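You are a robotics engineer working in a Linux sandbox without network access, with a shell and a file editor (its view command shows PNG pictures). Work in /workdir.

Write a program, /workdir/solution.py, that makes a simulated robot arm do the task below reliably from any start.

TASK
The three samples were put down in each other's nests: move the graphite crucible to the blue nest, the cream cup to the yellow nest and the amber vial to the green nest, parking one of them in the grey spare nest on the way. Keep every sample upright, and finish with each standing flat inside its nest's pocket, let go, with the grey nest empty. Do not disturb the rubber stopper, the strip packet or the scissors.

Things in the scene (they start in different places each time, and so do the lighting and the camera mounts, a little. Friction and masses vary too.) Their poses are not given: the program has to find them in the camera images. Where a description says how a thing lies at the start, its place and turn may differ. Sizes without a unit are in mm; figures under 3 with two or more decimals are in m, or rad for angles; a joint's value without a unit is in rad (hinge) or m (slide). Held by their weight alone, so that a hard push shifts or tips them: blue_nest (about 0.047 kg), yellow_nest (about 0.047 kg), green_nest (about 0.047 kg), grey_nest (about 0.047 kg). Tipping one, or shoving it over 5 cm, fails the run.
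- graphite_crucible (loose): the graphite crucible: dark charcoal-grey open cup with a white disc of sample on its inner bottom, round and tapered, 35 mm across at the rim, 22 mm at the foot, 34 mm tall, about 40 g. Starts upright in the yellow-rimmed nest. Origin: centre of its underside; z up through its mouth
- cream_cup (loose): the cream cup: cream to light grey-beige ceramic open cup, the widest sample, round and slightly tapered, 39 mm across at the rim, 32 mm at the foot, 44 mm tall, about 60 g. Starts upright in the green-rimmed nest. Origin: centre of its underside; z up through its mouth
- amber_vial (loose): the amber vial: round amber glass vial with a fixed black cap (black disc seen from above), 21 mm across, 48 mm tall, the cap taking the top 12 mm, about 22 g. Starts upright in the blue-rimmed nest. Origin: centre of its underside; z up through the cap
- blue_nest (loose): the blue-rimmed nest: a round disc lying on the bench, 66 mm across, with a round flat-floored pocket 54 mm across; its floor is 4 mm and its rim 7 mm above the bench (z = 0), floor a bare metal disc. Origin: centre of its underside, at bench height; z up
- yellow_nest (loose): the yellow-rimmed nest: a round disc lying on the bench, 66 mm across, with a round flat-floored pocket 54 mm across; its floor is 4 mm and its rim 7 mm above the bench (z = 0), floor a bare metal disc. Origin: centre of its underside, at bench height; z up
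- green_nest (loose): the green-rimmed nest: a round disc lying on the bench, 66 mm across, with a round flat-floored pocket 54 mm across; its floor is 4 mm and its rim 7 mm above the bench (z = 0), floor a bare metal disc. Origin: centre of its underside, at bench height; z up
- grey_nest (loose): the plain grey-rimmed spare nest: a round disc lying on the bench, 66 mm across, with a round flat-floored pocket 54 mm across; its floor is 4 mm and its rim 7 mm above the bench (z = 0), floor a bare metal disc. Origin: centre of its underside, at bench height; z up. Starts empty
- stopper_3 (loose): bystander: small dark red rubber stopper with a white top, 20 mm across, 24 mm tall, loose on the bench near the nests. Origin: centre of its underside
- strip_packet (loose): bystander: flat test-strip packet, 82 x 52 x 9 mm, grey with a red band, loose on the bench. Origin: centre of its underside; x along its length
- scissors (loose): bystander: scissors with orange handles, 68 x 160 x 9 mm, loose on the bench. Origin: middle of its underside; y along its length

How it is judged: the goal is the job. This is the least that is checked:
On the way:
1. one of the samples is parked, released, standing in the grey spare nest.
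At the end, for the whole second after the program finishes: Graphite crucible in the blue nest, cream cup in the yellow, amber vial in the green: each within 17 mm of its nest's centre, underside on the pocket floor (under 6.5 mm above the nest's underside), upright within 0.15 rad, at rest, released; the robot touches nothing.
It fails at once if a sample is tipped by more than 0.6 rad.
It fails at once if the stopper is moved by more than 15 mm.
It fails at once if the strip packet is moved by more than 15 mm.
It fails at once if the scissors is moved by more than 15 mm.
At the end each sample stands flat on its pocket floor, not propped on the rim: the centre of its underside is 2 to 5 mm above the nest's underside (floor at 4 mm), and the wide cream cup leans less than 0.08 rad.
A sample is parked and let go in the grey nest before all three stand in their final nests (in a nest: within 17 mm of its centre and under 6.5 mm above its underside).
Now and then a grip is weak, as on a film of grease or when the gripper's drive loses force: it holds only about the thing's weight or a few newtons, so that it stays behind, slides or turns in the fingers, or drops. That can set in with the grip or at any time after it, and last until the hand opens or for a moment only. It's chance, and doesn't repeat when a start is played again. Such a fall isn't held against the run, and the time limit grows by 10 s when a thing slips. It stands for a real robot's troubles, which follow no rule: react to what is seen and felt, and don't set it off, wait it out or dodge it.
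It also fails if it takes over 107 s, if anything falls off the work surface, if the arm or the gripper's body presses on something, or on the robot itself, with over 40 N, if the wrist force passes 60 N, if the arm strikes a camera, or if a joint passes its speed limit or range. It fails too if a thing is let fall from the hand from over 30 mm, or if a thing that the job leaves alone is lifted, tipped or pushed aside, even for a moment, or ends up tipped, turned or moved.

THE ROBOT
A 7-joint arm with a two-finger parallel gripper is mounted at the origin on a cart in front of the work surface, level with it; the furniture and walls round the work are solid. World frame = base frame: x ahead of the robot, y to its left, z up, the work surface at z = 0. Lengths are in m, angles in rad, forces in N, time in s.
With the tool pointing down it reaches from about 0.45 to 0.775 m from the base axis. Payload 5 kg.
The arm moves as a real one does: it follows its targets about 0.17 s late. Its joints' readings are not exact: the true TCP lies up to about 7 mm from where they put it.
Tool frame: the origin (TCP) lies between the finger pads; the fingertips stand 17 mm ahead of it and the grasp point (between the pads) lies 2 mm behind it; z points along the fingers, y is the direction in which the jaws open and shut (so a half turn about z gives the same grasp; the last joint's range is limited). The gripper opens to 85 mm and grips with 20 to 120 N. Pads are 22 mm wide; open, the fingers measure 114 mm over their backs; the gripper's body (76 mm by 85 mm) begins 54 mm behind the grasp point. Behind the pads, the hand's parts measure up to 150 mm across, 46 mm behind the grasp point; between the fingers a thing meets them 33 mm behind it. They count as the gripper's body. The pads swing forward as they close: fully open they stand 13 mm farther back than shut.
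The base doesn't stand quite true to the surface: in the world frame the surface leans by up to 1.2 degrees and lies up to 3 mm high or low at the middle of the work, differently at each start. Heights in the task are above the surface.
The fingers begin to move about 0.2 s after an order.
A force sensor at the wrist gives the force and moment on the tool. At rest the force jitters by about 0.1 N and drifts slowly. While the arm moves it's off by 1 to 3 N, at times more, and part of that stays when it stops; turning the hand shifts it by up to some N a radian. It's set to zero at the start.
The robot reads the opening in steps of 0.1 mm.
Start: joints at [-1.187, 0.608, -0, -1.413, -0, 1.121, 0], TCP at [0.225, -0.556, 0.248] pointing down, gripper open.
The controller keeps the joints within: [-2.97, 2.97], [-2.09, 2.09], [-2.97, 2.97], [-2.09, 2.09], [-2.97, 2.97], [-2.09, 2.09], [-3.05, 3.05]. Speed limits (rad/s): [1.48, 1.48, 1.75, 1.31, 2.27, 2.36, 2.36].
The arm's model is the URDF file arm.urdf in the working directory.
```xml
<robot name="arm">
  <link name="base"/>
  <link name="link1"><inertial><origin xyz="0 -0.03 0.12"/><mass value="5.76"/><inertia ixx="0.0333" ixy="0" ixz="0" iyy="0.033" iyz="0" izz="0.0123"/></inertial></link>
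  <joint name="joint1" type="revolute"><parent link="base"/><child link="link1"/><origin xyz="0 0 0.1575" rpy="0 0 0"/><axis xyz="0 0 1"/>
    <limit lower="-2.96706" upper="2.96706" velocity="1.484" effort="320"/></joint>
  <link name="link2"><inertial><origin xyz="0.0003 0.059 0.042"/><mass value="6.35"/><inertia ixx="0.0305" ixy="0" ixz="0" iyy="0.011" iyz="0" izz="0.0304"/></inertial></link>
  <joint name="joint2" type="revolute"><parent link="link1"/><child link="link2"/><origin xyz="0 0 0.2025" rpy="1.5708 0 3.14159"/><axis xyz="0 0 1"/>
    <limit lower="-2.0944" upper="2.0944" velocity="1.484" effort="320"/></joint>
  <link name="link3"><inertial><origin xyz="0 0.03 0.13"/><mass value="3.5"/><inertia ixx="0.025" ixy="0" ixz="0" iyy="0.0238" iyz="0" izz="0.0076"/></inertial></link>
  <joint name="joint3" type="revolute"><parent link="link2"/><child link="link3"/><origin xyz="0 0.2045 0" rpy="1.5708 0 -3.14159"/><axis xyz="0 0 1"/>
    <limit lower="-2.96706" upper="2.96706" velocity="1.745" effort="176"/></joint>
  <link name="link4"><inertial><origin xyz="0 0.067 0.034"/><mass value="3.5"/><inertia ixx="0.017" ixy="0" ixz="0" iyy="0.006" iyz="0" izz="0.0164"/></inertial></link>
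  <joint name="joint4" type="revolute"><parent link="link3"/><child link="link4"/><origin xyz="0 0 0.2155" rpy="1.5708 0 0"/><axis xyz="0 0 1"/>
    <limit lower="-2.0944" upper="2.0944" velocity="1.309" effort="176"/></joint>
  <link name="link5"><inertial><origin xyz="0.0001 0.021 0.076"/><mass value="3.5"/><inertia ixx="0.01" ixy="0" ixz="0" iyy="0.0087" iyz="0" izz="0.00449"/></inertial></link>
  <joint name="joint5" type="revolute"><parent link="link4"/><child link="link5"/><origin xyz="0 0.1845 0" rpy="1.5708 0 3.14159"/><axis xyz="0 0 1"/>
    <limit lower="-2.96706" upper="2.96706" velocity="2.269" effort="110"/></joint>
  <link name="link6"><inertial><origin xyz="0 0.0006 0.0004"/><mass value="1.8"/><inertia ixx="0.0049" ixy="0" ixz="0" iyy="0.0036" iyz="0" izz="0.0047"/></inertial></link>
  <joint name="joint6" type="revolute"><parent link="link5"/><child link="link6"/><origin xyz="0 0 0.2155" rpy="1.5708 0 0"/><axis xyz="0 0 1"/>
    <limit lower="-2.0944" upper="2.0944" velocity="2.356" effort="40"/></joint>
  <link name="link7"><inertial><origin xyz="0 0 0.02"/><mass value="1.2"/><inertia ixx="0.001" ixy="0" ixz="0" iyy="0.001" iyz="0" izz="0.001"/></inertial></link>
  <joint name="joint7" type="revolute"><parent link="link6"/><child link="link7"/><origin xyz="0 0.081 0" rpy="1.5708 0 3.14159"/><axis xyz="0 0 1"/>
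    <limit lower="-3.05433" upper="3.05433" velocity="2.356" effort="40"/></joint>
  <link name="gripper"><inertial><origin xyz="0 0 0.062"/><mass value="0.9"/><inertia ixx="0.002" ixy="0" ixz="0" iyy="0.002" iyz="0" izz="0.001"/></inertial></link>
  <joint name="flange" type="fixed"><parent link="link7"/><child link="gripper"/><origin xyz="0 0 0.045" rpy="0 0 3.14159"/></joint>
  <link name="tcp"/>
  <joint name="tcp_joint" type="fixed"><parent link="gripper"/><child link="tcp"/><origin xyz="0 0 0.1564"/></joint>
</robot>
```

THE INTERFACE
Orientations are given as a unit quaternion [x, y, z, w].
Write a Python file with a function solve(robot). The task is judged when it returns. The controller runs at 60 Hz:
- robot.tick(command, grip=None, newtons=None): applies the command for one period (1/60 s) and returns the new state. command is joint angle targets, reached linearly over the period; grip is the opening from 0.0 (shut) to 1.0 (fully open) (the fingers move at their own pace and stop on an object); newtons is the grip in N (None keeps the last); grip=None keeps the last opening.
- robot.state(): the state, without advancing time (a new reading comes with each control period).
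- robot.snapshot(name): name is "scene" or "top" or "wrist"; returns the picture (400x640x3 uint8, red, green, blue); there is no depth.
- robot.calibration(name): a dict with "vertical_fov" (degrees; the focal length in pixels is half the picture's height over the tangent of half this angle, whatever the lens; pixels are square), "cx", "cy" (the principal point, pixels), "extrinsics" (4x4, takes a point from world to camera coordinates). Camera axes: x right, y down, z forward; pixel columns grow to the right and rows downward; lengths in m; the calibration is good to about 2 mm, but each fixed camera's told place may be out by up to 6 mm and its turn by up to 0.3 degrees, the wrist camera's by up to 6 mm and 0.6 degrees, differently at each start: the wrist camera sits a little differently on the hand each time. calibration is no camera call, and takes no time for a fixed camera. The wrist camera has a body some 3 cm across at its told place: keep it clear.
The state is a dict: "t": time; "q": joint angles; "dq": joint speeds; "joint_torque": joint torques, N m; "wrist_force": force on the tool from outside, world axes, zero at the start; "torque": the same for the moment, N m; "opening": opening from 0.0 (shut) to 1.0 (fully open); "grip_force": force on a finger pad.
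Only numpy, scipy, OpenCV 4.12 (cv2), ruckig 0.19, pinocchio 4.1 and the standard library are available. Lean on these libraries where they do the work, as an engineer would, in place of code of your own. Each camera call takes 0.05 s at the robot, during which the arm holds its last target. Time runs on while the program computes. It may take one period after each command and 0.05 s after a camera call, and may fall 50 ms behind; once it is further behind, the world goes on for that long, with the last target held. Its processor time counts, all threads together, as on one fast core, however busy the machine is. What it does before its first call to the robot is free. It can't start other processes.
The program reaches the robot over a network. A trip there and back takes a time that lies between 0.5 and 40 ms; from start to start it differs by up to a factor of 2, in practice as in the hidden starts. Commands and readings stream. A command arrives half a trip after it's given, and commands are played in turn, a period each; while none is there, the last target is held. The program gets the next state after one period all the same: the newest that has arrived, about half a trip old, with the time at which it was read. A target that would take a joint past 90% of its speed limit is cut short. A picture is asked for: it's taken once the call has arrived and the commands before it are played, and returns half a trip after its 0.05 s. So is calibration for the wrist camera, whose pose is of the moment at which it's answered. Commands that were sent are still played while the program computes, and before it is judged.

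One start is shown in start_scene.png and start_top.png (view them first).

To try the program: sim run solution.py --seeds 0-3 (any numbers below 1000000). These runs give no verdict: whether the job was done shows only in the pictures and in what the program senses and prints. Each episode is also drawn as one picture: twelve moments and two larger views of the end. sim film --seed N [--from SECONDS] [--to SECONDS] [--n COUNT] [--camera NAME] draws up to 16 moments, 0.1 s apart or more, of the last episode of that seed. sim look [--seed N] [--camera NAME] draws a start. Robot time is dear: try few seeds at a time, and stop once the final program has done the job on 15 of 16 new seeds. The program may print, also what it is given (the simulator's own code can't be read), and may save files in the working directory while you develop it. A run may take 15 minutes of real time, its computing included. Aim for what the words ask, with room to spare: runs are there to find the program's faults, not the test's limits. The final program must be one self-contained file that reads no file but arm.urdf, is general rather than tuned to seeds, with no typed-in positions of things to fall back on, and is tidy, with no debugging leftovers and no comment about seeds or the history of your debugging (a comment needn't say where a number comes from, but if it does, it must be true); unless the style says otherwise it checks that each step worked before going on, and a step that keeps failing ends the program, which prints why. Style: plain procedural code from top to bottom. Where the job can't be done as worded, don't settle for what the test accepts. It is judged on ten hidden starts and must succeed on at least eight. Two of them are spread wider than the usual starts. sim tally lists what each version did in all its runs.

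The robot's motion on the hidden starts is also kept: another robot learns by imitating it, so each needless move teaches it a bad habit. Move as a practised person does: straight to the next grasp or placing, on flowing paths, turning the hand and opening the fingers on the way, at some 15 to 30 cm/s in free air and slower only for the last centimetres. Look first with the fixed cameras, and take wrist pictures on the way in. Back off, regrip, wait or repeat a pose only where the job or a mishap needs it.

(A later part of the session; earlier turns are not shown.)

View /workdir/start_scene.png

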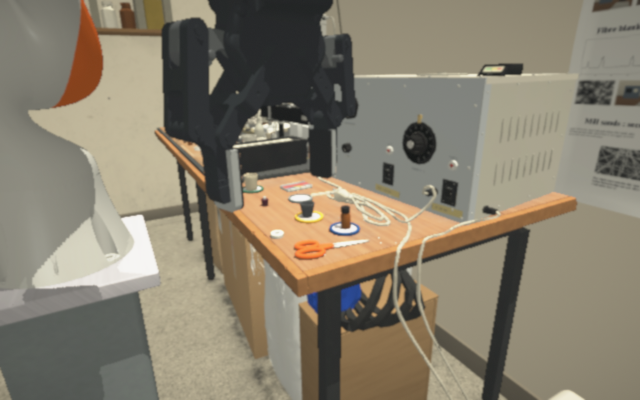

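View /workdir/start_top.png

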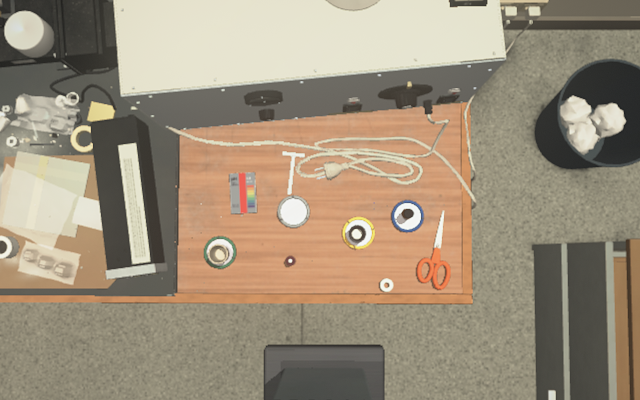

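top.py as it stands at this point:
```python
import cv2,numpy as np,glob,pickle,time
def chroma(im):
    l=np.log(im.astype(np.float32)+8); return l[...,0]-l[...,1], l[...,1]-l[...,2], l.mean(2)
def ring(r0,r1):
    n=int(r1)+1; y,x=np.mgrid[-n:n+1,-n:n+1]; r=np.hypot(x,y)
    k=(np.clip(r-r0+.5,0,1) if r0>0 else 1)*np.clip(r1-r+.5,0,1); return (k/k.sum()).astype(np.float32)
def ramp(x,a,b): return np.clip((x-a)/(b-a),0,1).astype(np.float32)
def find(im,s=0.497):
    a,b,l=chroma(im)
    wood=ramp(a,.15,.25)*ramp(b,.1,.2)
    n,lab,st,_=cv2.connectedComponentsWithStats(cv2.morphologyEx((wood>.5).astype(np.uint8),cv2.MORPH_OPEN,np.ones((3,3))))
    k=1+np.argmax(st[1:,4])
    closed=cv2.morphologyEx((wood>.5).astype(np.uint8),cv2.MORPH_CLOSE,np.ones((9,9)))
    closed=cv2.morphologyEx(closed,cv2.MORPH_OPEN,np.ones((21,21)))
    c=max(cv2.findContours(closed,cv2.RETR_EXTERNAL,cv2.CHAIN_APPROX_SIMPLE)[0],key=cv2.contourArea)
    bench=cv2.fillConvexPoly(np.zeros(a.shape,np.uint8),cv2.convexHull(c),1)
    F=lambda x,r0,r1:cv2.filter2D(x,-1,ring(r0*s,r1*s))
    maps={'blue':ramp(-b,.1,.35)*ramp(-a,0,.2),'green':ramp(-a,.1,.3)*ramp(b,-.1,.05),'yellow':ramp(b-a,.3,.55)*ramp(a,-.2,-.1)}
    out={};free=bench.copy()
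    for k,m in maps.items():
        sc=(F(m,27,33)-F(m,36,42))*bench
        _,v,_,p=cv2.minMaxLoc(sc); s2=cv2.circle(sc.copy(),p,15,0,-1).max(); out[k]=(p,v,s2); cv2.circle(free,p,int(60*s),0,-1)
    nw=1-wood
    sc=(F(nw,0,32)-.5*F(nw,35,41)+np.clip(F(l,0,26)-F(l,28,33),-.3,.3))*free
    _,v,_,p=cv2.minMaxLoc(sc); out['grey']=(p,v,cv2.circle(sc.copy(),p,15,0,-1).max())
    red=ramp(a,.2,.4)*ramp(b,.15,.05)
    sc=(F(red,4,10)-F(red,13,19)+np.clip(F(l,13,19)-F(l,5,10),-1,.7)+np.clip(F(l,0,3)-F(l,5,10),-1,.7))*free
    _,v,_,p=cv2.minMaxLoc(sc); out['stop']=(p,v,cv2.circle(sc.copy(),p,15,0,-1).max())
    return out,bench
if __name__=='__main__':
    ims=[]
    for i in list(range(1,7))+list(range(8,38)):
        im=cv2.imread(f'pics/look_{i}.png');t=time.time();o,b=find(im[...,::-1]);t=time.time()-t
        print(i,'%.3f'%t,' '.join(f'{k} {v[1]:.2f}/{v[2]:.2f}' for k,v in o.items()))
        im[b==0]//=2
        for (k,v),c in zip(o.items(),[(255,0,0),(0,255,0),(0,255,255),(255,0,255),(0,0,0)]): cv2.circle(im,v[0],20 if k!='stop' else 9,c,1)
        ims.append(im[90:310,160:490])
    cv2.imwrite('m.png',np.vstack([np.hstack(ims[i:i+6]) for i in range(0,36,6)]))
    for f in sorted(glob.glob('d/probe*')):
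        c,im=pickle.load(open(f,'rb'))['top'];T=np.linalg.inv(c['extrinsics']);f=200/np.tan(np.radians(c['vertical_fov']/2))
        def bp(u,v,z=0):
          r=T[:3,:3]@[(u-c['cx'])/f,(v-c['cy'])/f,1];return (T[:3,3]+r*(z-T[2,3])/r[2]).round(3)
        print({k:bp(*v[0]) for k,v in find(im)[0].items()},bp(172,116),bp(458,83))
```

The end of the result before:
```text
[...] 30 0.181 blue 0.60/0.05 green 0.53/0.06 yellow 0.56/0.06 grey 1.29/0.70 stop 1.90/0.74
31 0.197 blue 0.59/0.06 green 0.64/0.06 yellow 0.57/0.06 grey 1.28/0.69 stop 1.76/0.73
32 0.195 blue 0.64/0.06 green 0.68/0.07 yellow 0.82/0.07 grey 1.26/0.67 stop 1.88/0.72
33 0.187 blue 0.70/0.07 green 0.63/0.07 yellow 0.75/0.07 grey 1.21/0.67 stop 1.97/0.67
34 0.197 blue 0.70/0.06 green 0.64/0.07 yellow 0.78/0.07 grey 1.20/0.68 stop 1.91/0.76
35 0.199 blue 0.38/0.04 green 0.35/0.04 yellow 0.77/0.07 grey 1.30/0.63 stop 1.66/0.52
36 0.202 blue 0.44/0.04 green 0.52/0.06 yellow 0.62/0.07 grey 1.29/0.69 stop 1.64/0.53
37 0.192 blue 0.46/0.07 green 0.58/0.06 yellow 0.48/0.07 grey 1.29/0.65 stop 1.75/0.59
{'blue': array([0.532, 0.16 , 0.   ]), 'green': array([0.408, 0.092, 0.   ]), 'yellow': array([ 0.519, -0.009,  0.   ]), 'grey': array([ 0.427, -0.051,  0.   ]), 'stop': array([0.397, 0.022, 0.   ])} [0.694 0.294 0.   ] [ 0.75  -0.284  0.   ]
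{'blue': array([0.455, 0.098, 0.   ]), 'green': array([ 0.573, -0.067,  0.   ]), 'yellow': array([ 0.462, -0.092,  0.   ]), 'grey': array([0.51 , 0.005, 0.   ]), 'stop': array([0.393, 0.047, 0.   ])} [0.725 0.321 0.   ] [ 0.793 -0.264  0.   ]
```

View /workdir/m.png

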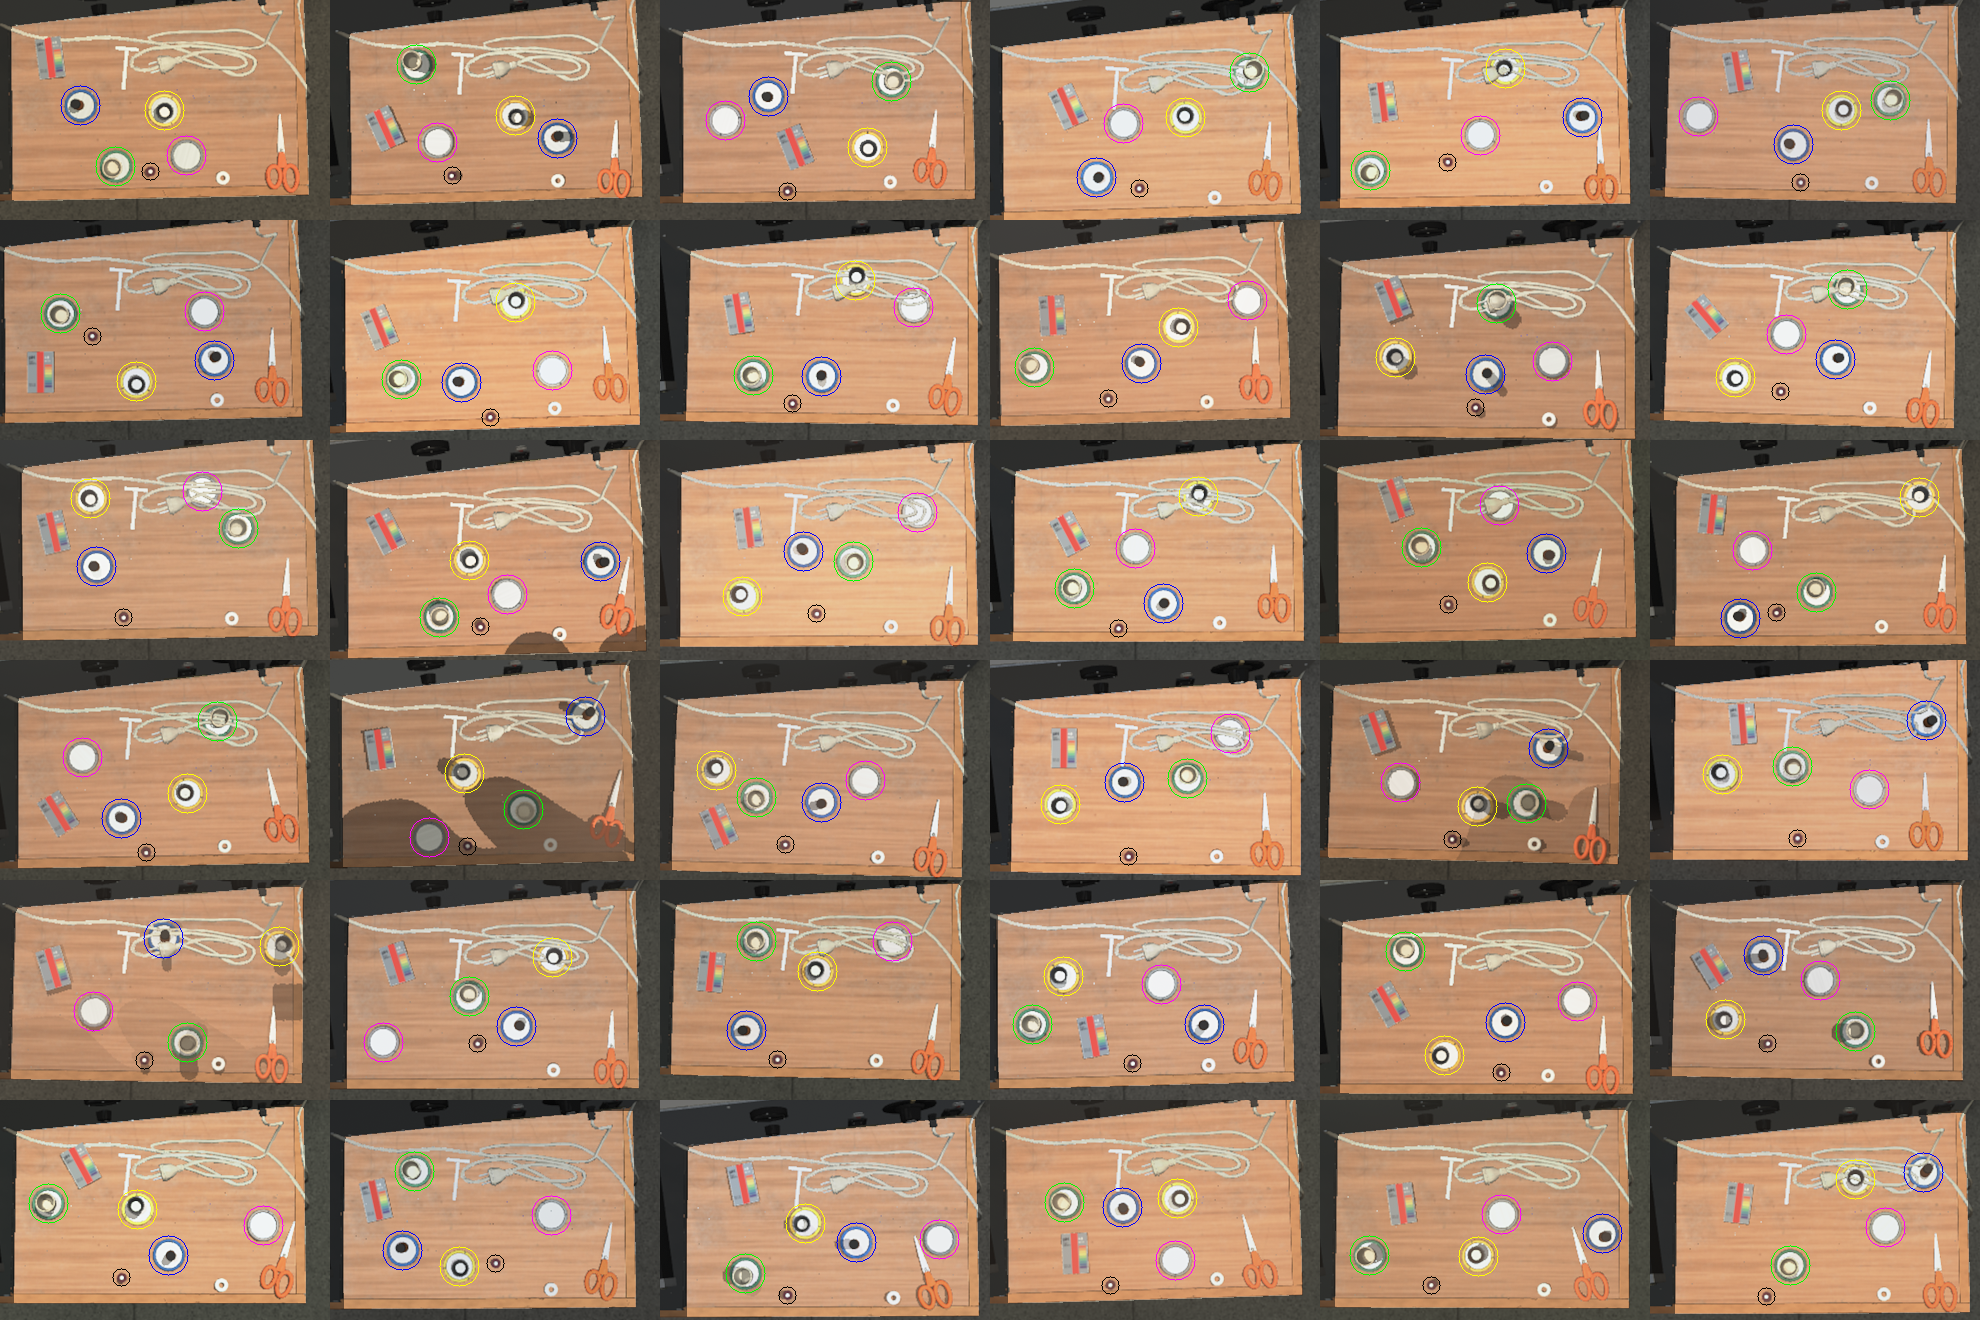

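```bash
cd /workdir; cat > collect.py <<'E'
import numpy as np, cv2, pickle, time, os, sys
import pinocchio as pin, ruckig
sys.path.insert(0,'/workdir')
from top import find
M=pin.buildModelFromUrdf('arm.urdf');D=M.createData();TCP=M.getFrameId('tcp');USED=[0,1,3,4,5,6]
def fk(q):
    pin.framesForwardKinematics(M,D,np.array(q));return D.oMf[TCP].homogeneous.copy()
def ik(p,q):
    G=pin.SE3(pin.rpy.rpyToMatrix(np.pi,p[4],p[3]),np.array(p[:3]));q=q.copy()
    for _ in range(3):
        J=pin.computeFrameJacobian(M,D,q,TCP);pin.framesForwardKinematics(M,D,q)
        q[USED]+=np.linalg.solve(J[:,USED],pin.log6(D.oMf[TCP].actInv(G)).vector)
    return q
def solve(robot):
    log=[];pics=[]
    def snap(n,tag):
        s0=robot.state();im=robot.snapshot(n);s1=robot.state();pics.append((n,tag,s0,s1,im));return im
    cal={n:robot.calibration(n) for n in('top','wrist','scene')};q=np.array(robot.state()['q']);q0=q.copy()
    snap('wrist','start');o,_=find(snap('top','start'))
    c=cal['top'];T=np.linalg.inv(c['extrinsics']);f=200/np.tan(np.radians(c['vertical_fov']/2))
    def bp(u,v,z=.007):
        r=T[:3,:3]@[(u-c['cx'])/f,(v-c['cy'])/f,1];return (T[:3,3]+r*(z-T[2,3])/r[2])
    N={k:bp(*v[0]) for k,v in o.items()}
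    P=fk(q)[:3,3];cur=np.array([np.hypot(*P[:2]),np.arctan2(P[1],P[0]),P[2],q[0]-q[6],0])
    def go(g,T,grip,snaps=(),tag=''):
        nonlocal q,cur
        n=int(T*60)
        for i in range(1,n+1):
            s=i/n;s=s**3*(10-15*s+6*s*s);p=cur+(g-cur)*s
            q=ik([p[0]*np.cos(p[1]),p[0]*np.sin(p[1]),*p[2:]],q);log.append((q,robot.tick(q,grip)))
            if i in [int(x*n) for x in snaps]:snap('wrist',tag+'_mv')
        cur=g
    first=True
    for k in sorted(['blue','green','yellow','grey'],key=lambda k:N[k][1]):
        r=np.hypot(*N[k][:2]);th=np.arctan2(N[k][1],N[k][0])
        g=np.array([r,th,.11,th-2.7,-max(0,.425-r)/.28])
        go(g,3.2 if first else 1.4,.72,(.6,.8),k);first=False
        go(g,.6,.72);snap('wrist',k)
    pickle.dump(dict(cal=cal,q0=q0,N=N,log=log,pics=pics),open('d/col_%d.pkl'%int(time.time()*1000),'wb'))
E
python -c "
from collect import *
print(pin.rpy.rpyToMatrix(np.pi,-.1,np.pi).round(2))"
sim run collect.py --seeds 5,20,26 || sim run collect.py --seeds 19-20
```

```text
[[-1.   0.  -0.1]
 [ 0.   1.   0. ]
 [ 0.1  0.  -1. ]]
seed 5: ran (12.17 s, 0.17 s of it while the program computed)
  peaks (forces smoothed over 0.04 s; joint_speed as a share of its limit): {'wrist_N': 2.91, 'joint_speed': 0.66}
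seed 20: ran (12.18 s, 0.18 s of it while the program computed)
  peaks (forces smoothed over 0.04 s; joint_speed as a share of its limit): {'wrist_N': 3.15, 'joint_speed': 0.74}
seed 26: ran (12.12 s, 0.11 s of it while the program computed)
  peaks (forces smoothed over 0.04 s; joint_speed as a share of its limit): {'wrist_N': 3.35, 'joint_speed': 0.66}
seed 5 drawn, picture: /workdir/pics/film_5_5.png
seed 20 drawn, picture: /workdir/pics/film_5_20.png
seed 26 drawn, picture: /workdir/pics/film_5_26.png
3 run
```

```bash
cd /workdir; python -c "
import cv2,numpy as np,pickle,glob
L=[pickle.load(open(f,'rb')) for f in sorted(glob.glob('d/col*'))]
ims=[[p[4][...,::-1] for p in l['pics'] if p[1] in('blue','green','yellow','grey')] for l in L]
cv2.imwrite('m.png',np.hstack([np.vstack(i) for i in ims]))
ims=[p[4][...,::-1] for p in L[0]['pics'] if 'mv' in p[1]]
cv2.imwrite('m2.png',np.vstack([np.hstack(ims[i:i+2]) for i in range(0,8,2)]))
for l in L:
  print([(round(p[2]['t'],3),round(p[3]['t']-p[2]['t'],3)) for p in l['pics']])
"
```

View /workdir/m.png

View /workdir/m2.png

View /workdir/pics/film_5_26.png

```text
[(0.008, 0.067), (0.075, 0.058), (2.167, 0.067), (2.867, 0.067), (4.183, 0.067), (5.083, 0.067), (5.433, 0.058), (6.375, 0.067), (7.275, 0.058), (7.617, 0.067), (8.567, 0.067), (9.467, 0.058), (9.808, 0.067), (10.758, 0.058)]
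[(0.008, 0.067), (0.075, 0.058), (2.167, 0.067), (2.867, 0.058), (4.175, 0.067), (5.075, 0.067), (5.425, 0.058), (6.367, 0.058), (7.258, 0.067), (7.608, 0.067), (8.558, 0.058), (9.45, 0.067), (9.8, 0.067), (10.75, 0.067)]
[(0.008, 0.067), (0.075, 0.058), (2.158, 0.067), (2.858, 0.067), (4.175, 0.058), (5.067, 0.067), (5.417, 0.067), (6.367, 0.067), (7.267, 0.067), (7.617, 0.058), (8.558, 0.067), (9.458, 0.067), (9.808, 0.067), (10.758, 0.067)]
```

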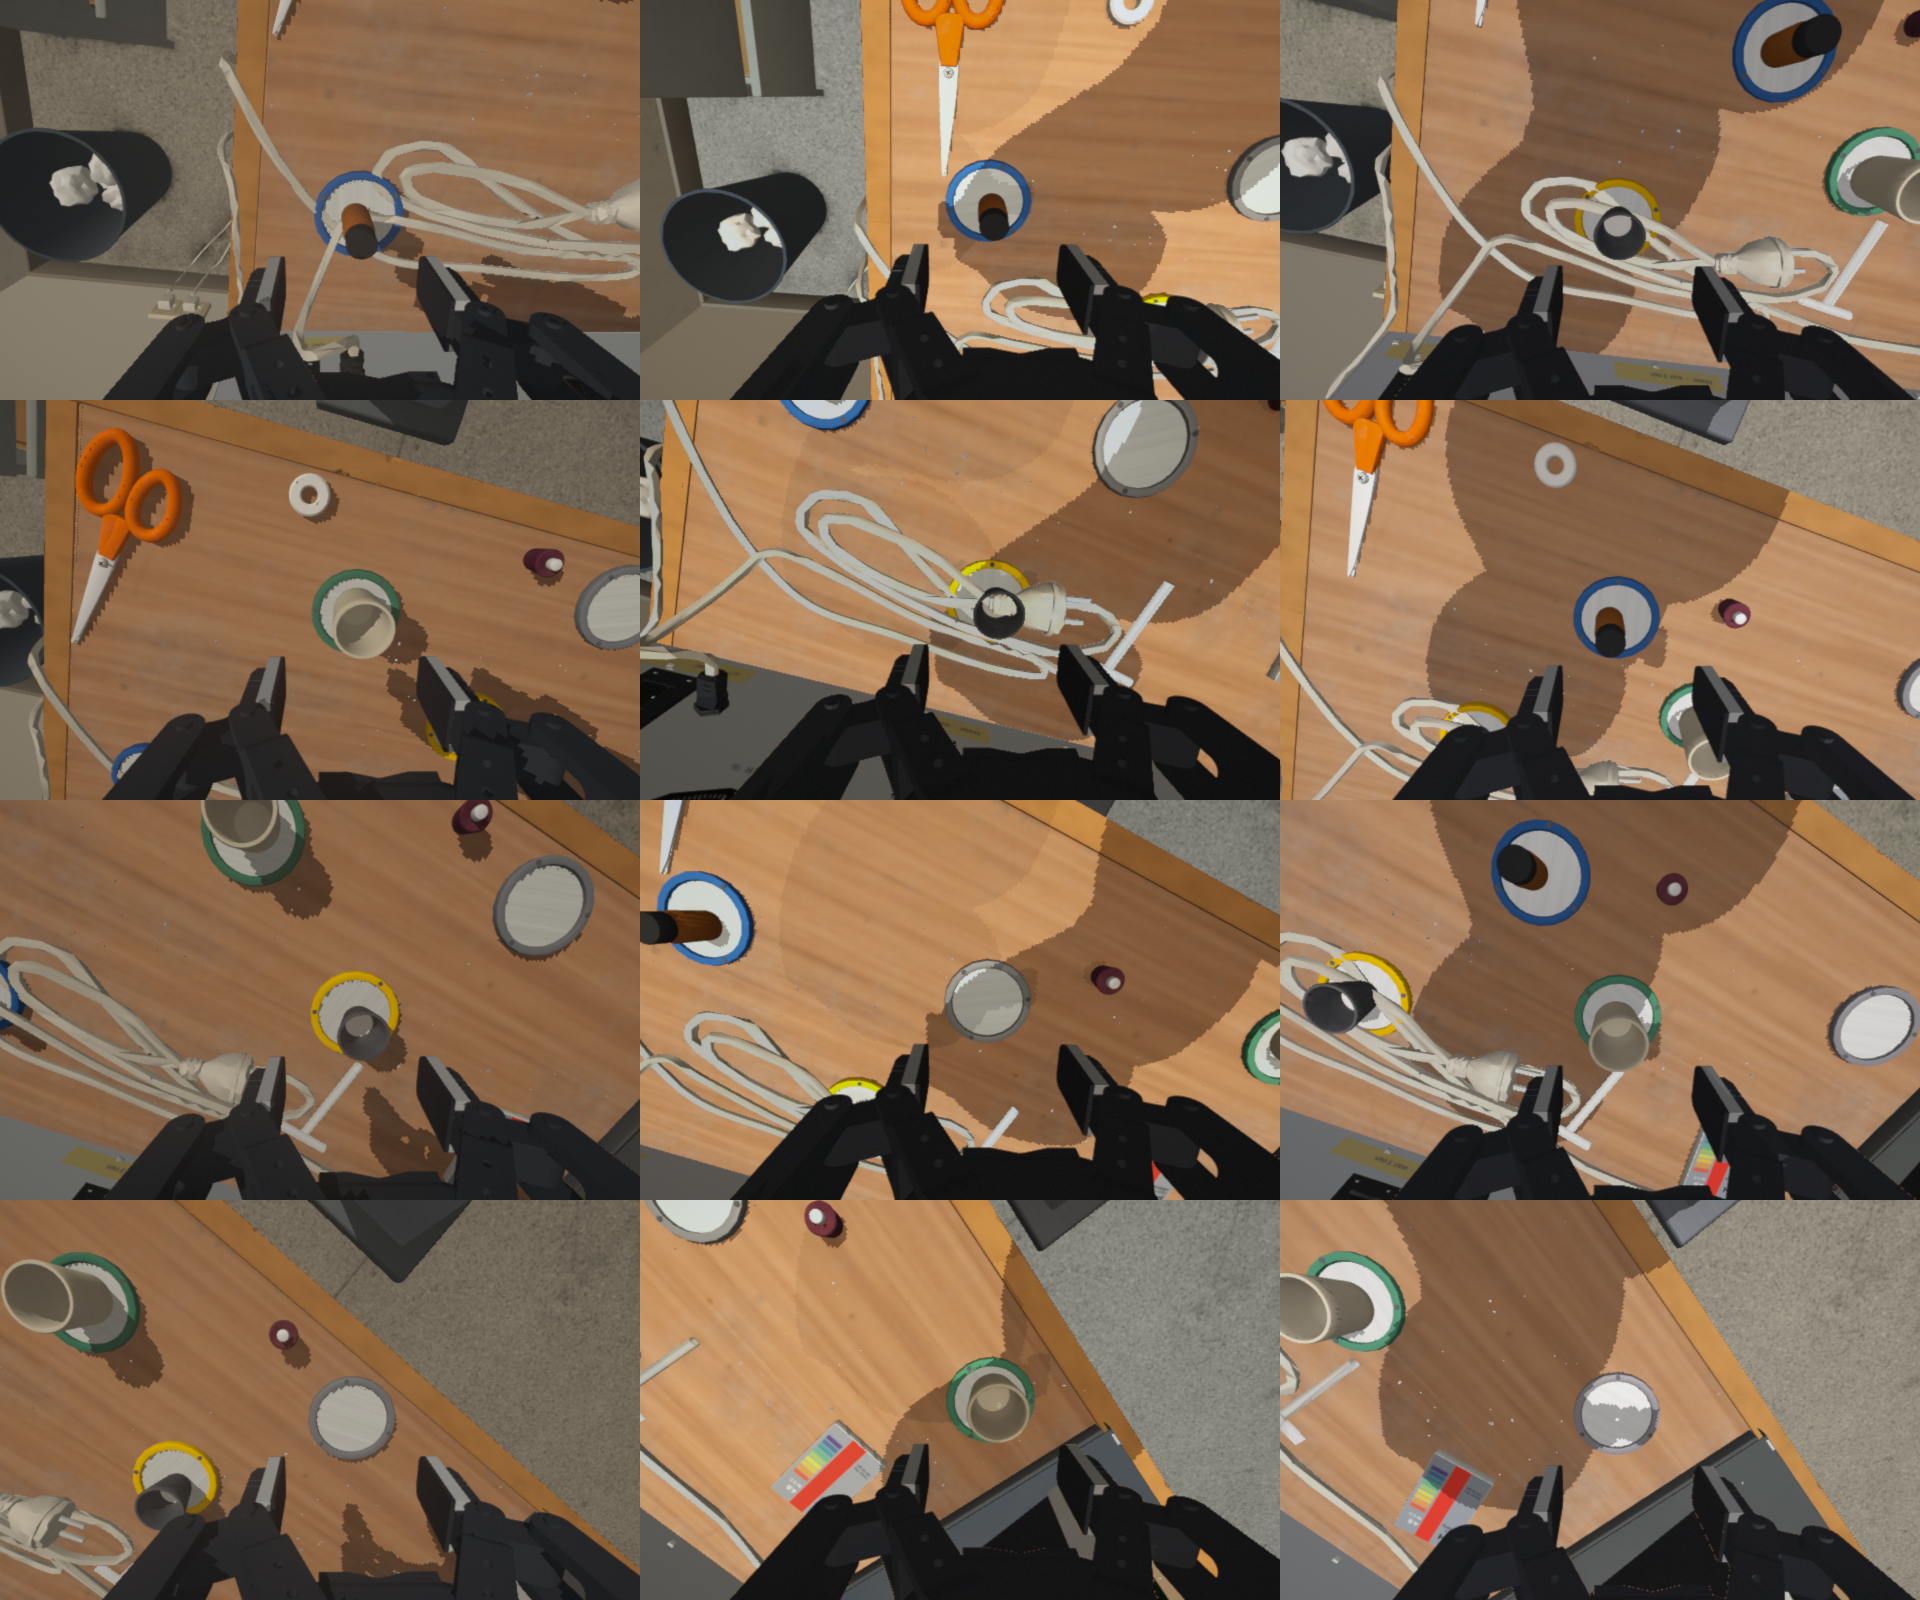

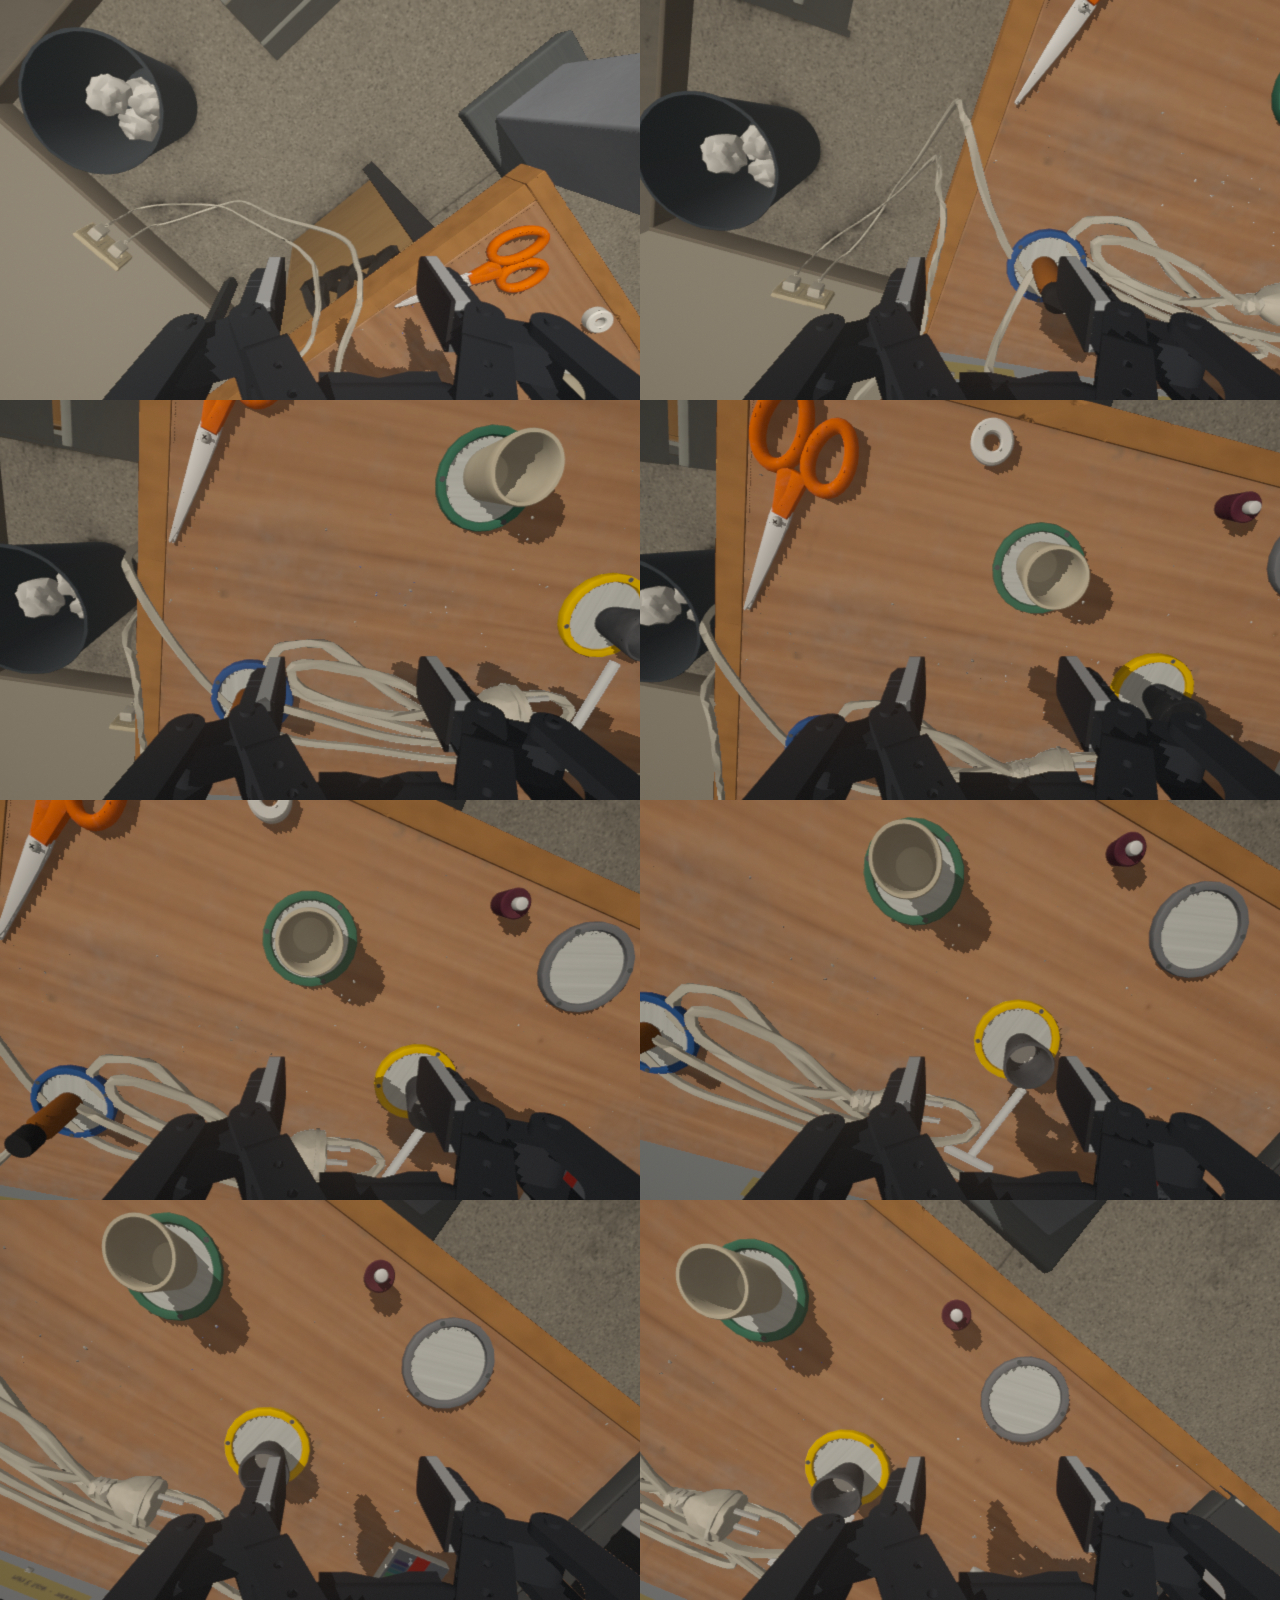

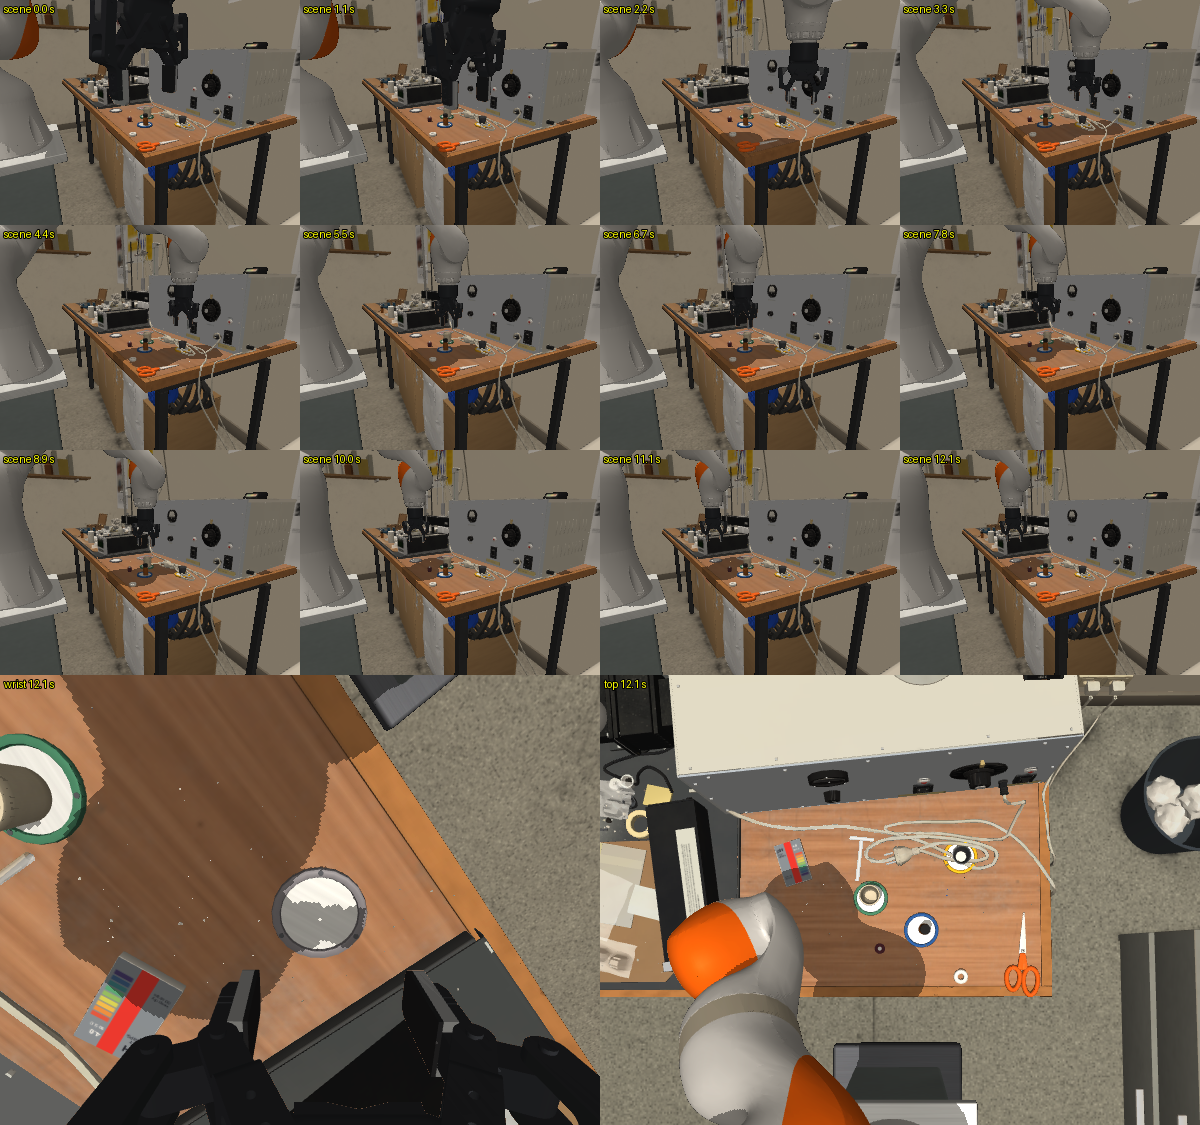

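```bash
cd /workdir; for s in $(seq 2 17); do sim look --seed $s --camera wrist; done | tail -1
cat > vis.py <<'E'
import cv2, numpy as np
SHAPE = {"crucible": (0.011, 0.0175, 0.034), "cup": (0.016, 0.0195, 0.044), "vial": (0.0105, 0.0105, 0.048)}
def ramp(x,a,b): return np.clip((x-a)/(b-a),0,1)
def intrinsics(c):
    f=200/np.tan(np.radians(c['vertical_fov']/2)); return np.array([[f,0,c['cx']],[0,f,c['cy']],[0,0,1]])
def project(view, pts):
    p=(pts-view['pose'][:3,3])@view['pose'][:3,:3]@view['K'].T
    return p[...,:2]/p[...,2:]
def log_colour(im): return np.log(im.astype(np.float32)+8)
def colour_map(l,colour):
    a,b=l[...,0]-l[...,1],l[...,1]-l[...,2]
    if colour=='blue': return ramp(-b,.1,.35)*ramp(-a,0,.2)
    if colour=='green': return ramp(-a,.1,.3)*ramp(b,-.1,.05)
    if colour=='yellow': return ramp(b-a,.3,.55)*ramp(a,-.2,-.1)
def pick_px(img,uv):
    uv=uv.astype(np.float32)
    return cv2.remap(img,uv[...,0],uv[...,1],cv2.INTER_LINEAR,borderMode=cv2.BORDER_REPLICATE)
def edge_strength(img,uv,n,sign):
    """uv: N x M x 2"""
    d=pick_px(img,uv+n[:,None])-pick_px(img,uv-n[:,None])
    size=np.sqrt((d*d).sum(-1))
    rise=(d*sign[:,None]).sum(-1)
    return np.where(sign.any(1)[:,None],np.maximum(rise,0),size)
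def fit_outline(view, outline, guess, reach, prior, dbg=None):
    """outline(pos)-> points, tangents, sign"""
    img=view['log']; pos=np.array(guess,float)
    def seen(pos):
        p,t,sign=outline(pos)
        uv=project(view,p); d=project(view,p+1e-4*t)-uv
        n=np.c_[d[:,1],-d[:,0]]/np.linalg.norm(d,axis=1)[:,None]
        ok=(uv[:,0]>3)&(uv[:,0]<636)&(uv[:,1]>3)&(uv[:,1]<396)
        J=np.stack([project(view,p+1e-4*e)-uv for e in np.eye(3)],-1)*1e4
        return uv[ok],n[ok],sign[ok],J[ok]
    uv,n,sign,J=seen(pos)
    if len(uv)<20: return pos,0
    g=np.arange(-reach,reach+1e-6,0.001); g=np.stack(np.meshgrid(g,g),-1).reshape(-1,2); g=g[np.hypot(*g.T)<=reach]
    at=uv[:,None]+g@J[:,:,:2].transpose(0,2,1)
    s=edge_strength(img,at,1.5*n,sign); score=(s/(s+.25)).mean(0)
    pos[:2]+=g[score.argmax()]
    for span in (3,3,2,2):
        uv,n,sign,J=seen(pos)
        o=np.arange(-span,span+.1,.25)
        s=edge_strength(img,uv[:,None]+o[None,:,None]*n[:,None],n,sign)
        k=s.argmax(1); best=s.max(1); r=o[k]
        w=best/(best+.25)*(np.abs(r)<span)
        A=np.einsum('ni,nij->nj',n,J); step=np.zeros(3)
        P=np.diag(1/np.array(prior)**2)
        for _ in range(4):
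            W=w/(1+((r-A@step)/.7)**2)
            step=np.linalg.solve(A.T*W@A/4+P,A.T*W@r/4+P@(guess-pos))
        pos+=step
    good=(np.abs(r-A@step)<1)&(best>.1)
    if dbg is not None: dbg.append((uv+J@step,good))
    return pos,good.mean()
def circle(c,r,z,n):
    a=np.linspace(0,2*np.pi,n,endpoint=False); u=np.c_[np.cos(a),np.sin(a),0*a]
    return c+r*u+[0,0,z],np.c_[-u[:,1],u[:,0],0*a],u
E
cat > t_pad.py <<'E'
from vis import *
import pickle,glob
c=pickle.load(open(sorted(glob.glob('d/probe*'))[0],'rb'))['wrist'][0]
Tc=np.array([[0.001,-0.9513,-0.3084,0.0805],[1,0.0007,0.001,-0.0153],[-0.0007,-0.3084,0.9513,-0.1261],[0,0,0,1]])
def pads(pos):
    P=[];T=[]
    for side in(1,-1):
        c=np.array([[11,49,4],[11,42.5,4],[-11,42.5,4],[-11,42.5,-22]])*[1,side,1]/1000
        c=c[::side]
        for a,b in zip(c,c[1:]):
            s=np.linspace(.15,.85,10)[:,None];P.append(a+s*(b-a));T.append(0*s+(b-a)/np.linalg.norm(b-a))
    P=np.vstack(P);return P+pos,np.vstack(T),np.full(P.shape,-.577)
out=[];R=[]
for i in [7]+list(range(38,54)):
    im=cv2.imread(f'pics/look_{i}.png');v=dict(pose=Tc,K=intrinsics(c),log=log_colour(im[...,::-1]));d=[]
    p,q=fit_outline(v,pads,np.zeros(3),.011,(.01,.01,.01),d);print(i,(p*1000).round(1),q);R.append(p)
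    b=cv2.resize(im,None,fx=3,fy=3,interpolation=cv2.INTER_CUBIC)
    for u,g in zip(*d[0]):cv2.circle(b,tuple(np.round(u*3+1).astype(int).tolist()),1,(0,255,0) if g else(0,0,255),-1)
    out.append(np.hstack([b[740:1140,600:840],b[740:1140,1260:1500]]))
print(np.mean(R,0)*1000,np.std(R,0)*1000)
cv2.imwrite('m.png',np.vstack([np.hstack(out[i:i+4]) for i in range(0,16,4)]))
E
python t_pad.py
```

View /workdir/m.png

```text
picture: /workdir/pics/look_53.png
7 [-4.9 -5.8  1.5] 0.6
38 [-4.4  0.5 -1.9] 0.6666666666666666
39 [-2.6 -1.5  0.3] 0.6166666666666667
40 [ 3.   0.1 -1. ] 0.75
41 [ 4.4  1.  -0. ] 0.6833333333333333
42 [-3.1  0.1 -0.8] 0.6
43 [-2.  -3.1 -0.2] 0.6166666666666667
44 [-3.7 -0.4  0.4] 0.45
45 [-3.   4.2  1.1] 0.45
46 [-3.  -4.3  0.3] 0.7666666666666667
47 [-4.   1.2 -1.3] 0.6333333333333333
48 [-2.1 -2.7  1.3] 0.6333333333333333
49 [-2.9  5.4  0.4] 0.55
50 [-4.3  0.1  0.1] 0.6166666666666667
51 [-2.7 -7.7  0.9] 0.5666666666666667
52 [-6.5  1.7  0.4] 0.6833333333333333
53 [0.4 1.7 0.2] 0.6
[-2.44571419 -0.56667016  0.09534534] [2.66103606 3.26758299 0.90016668]
```

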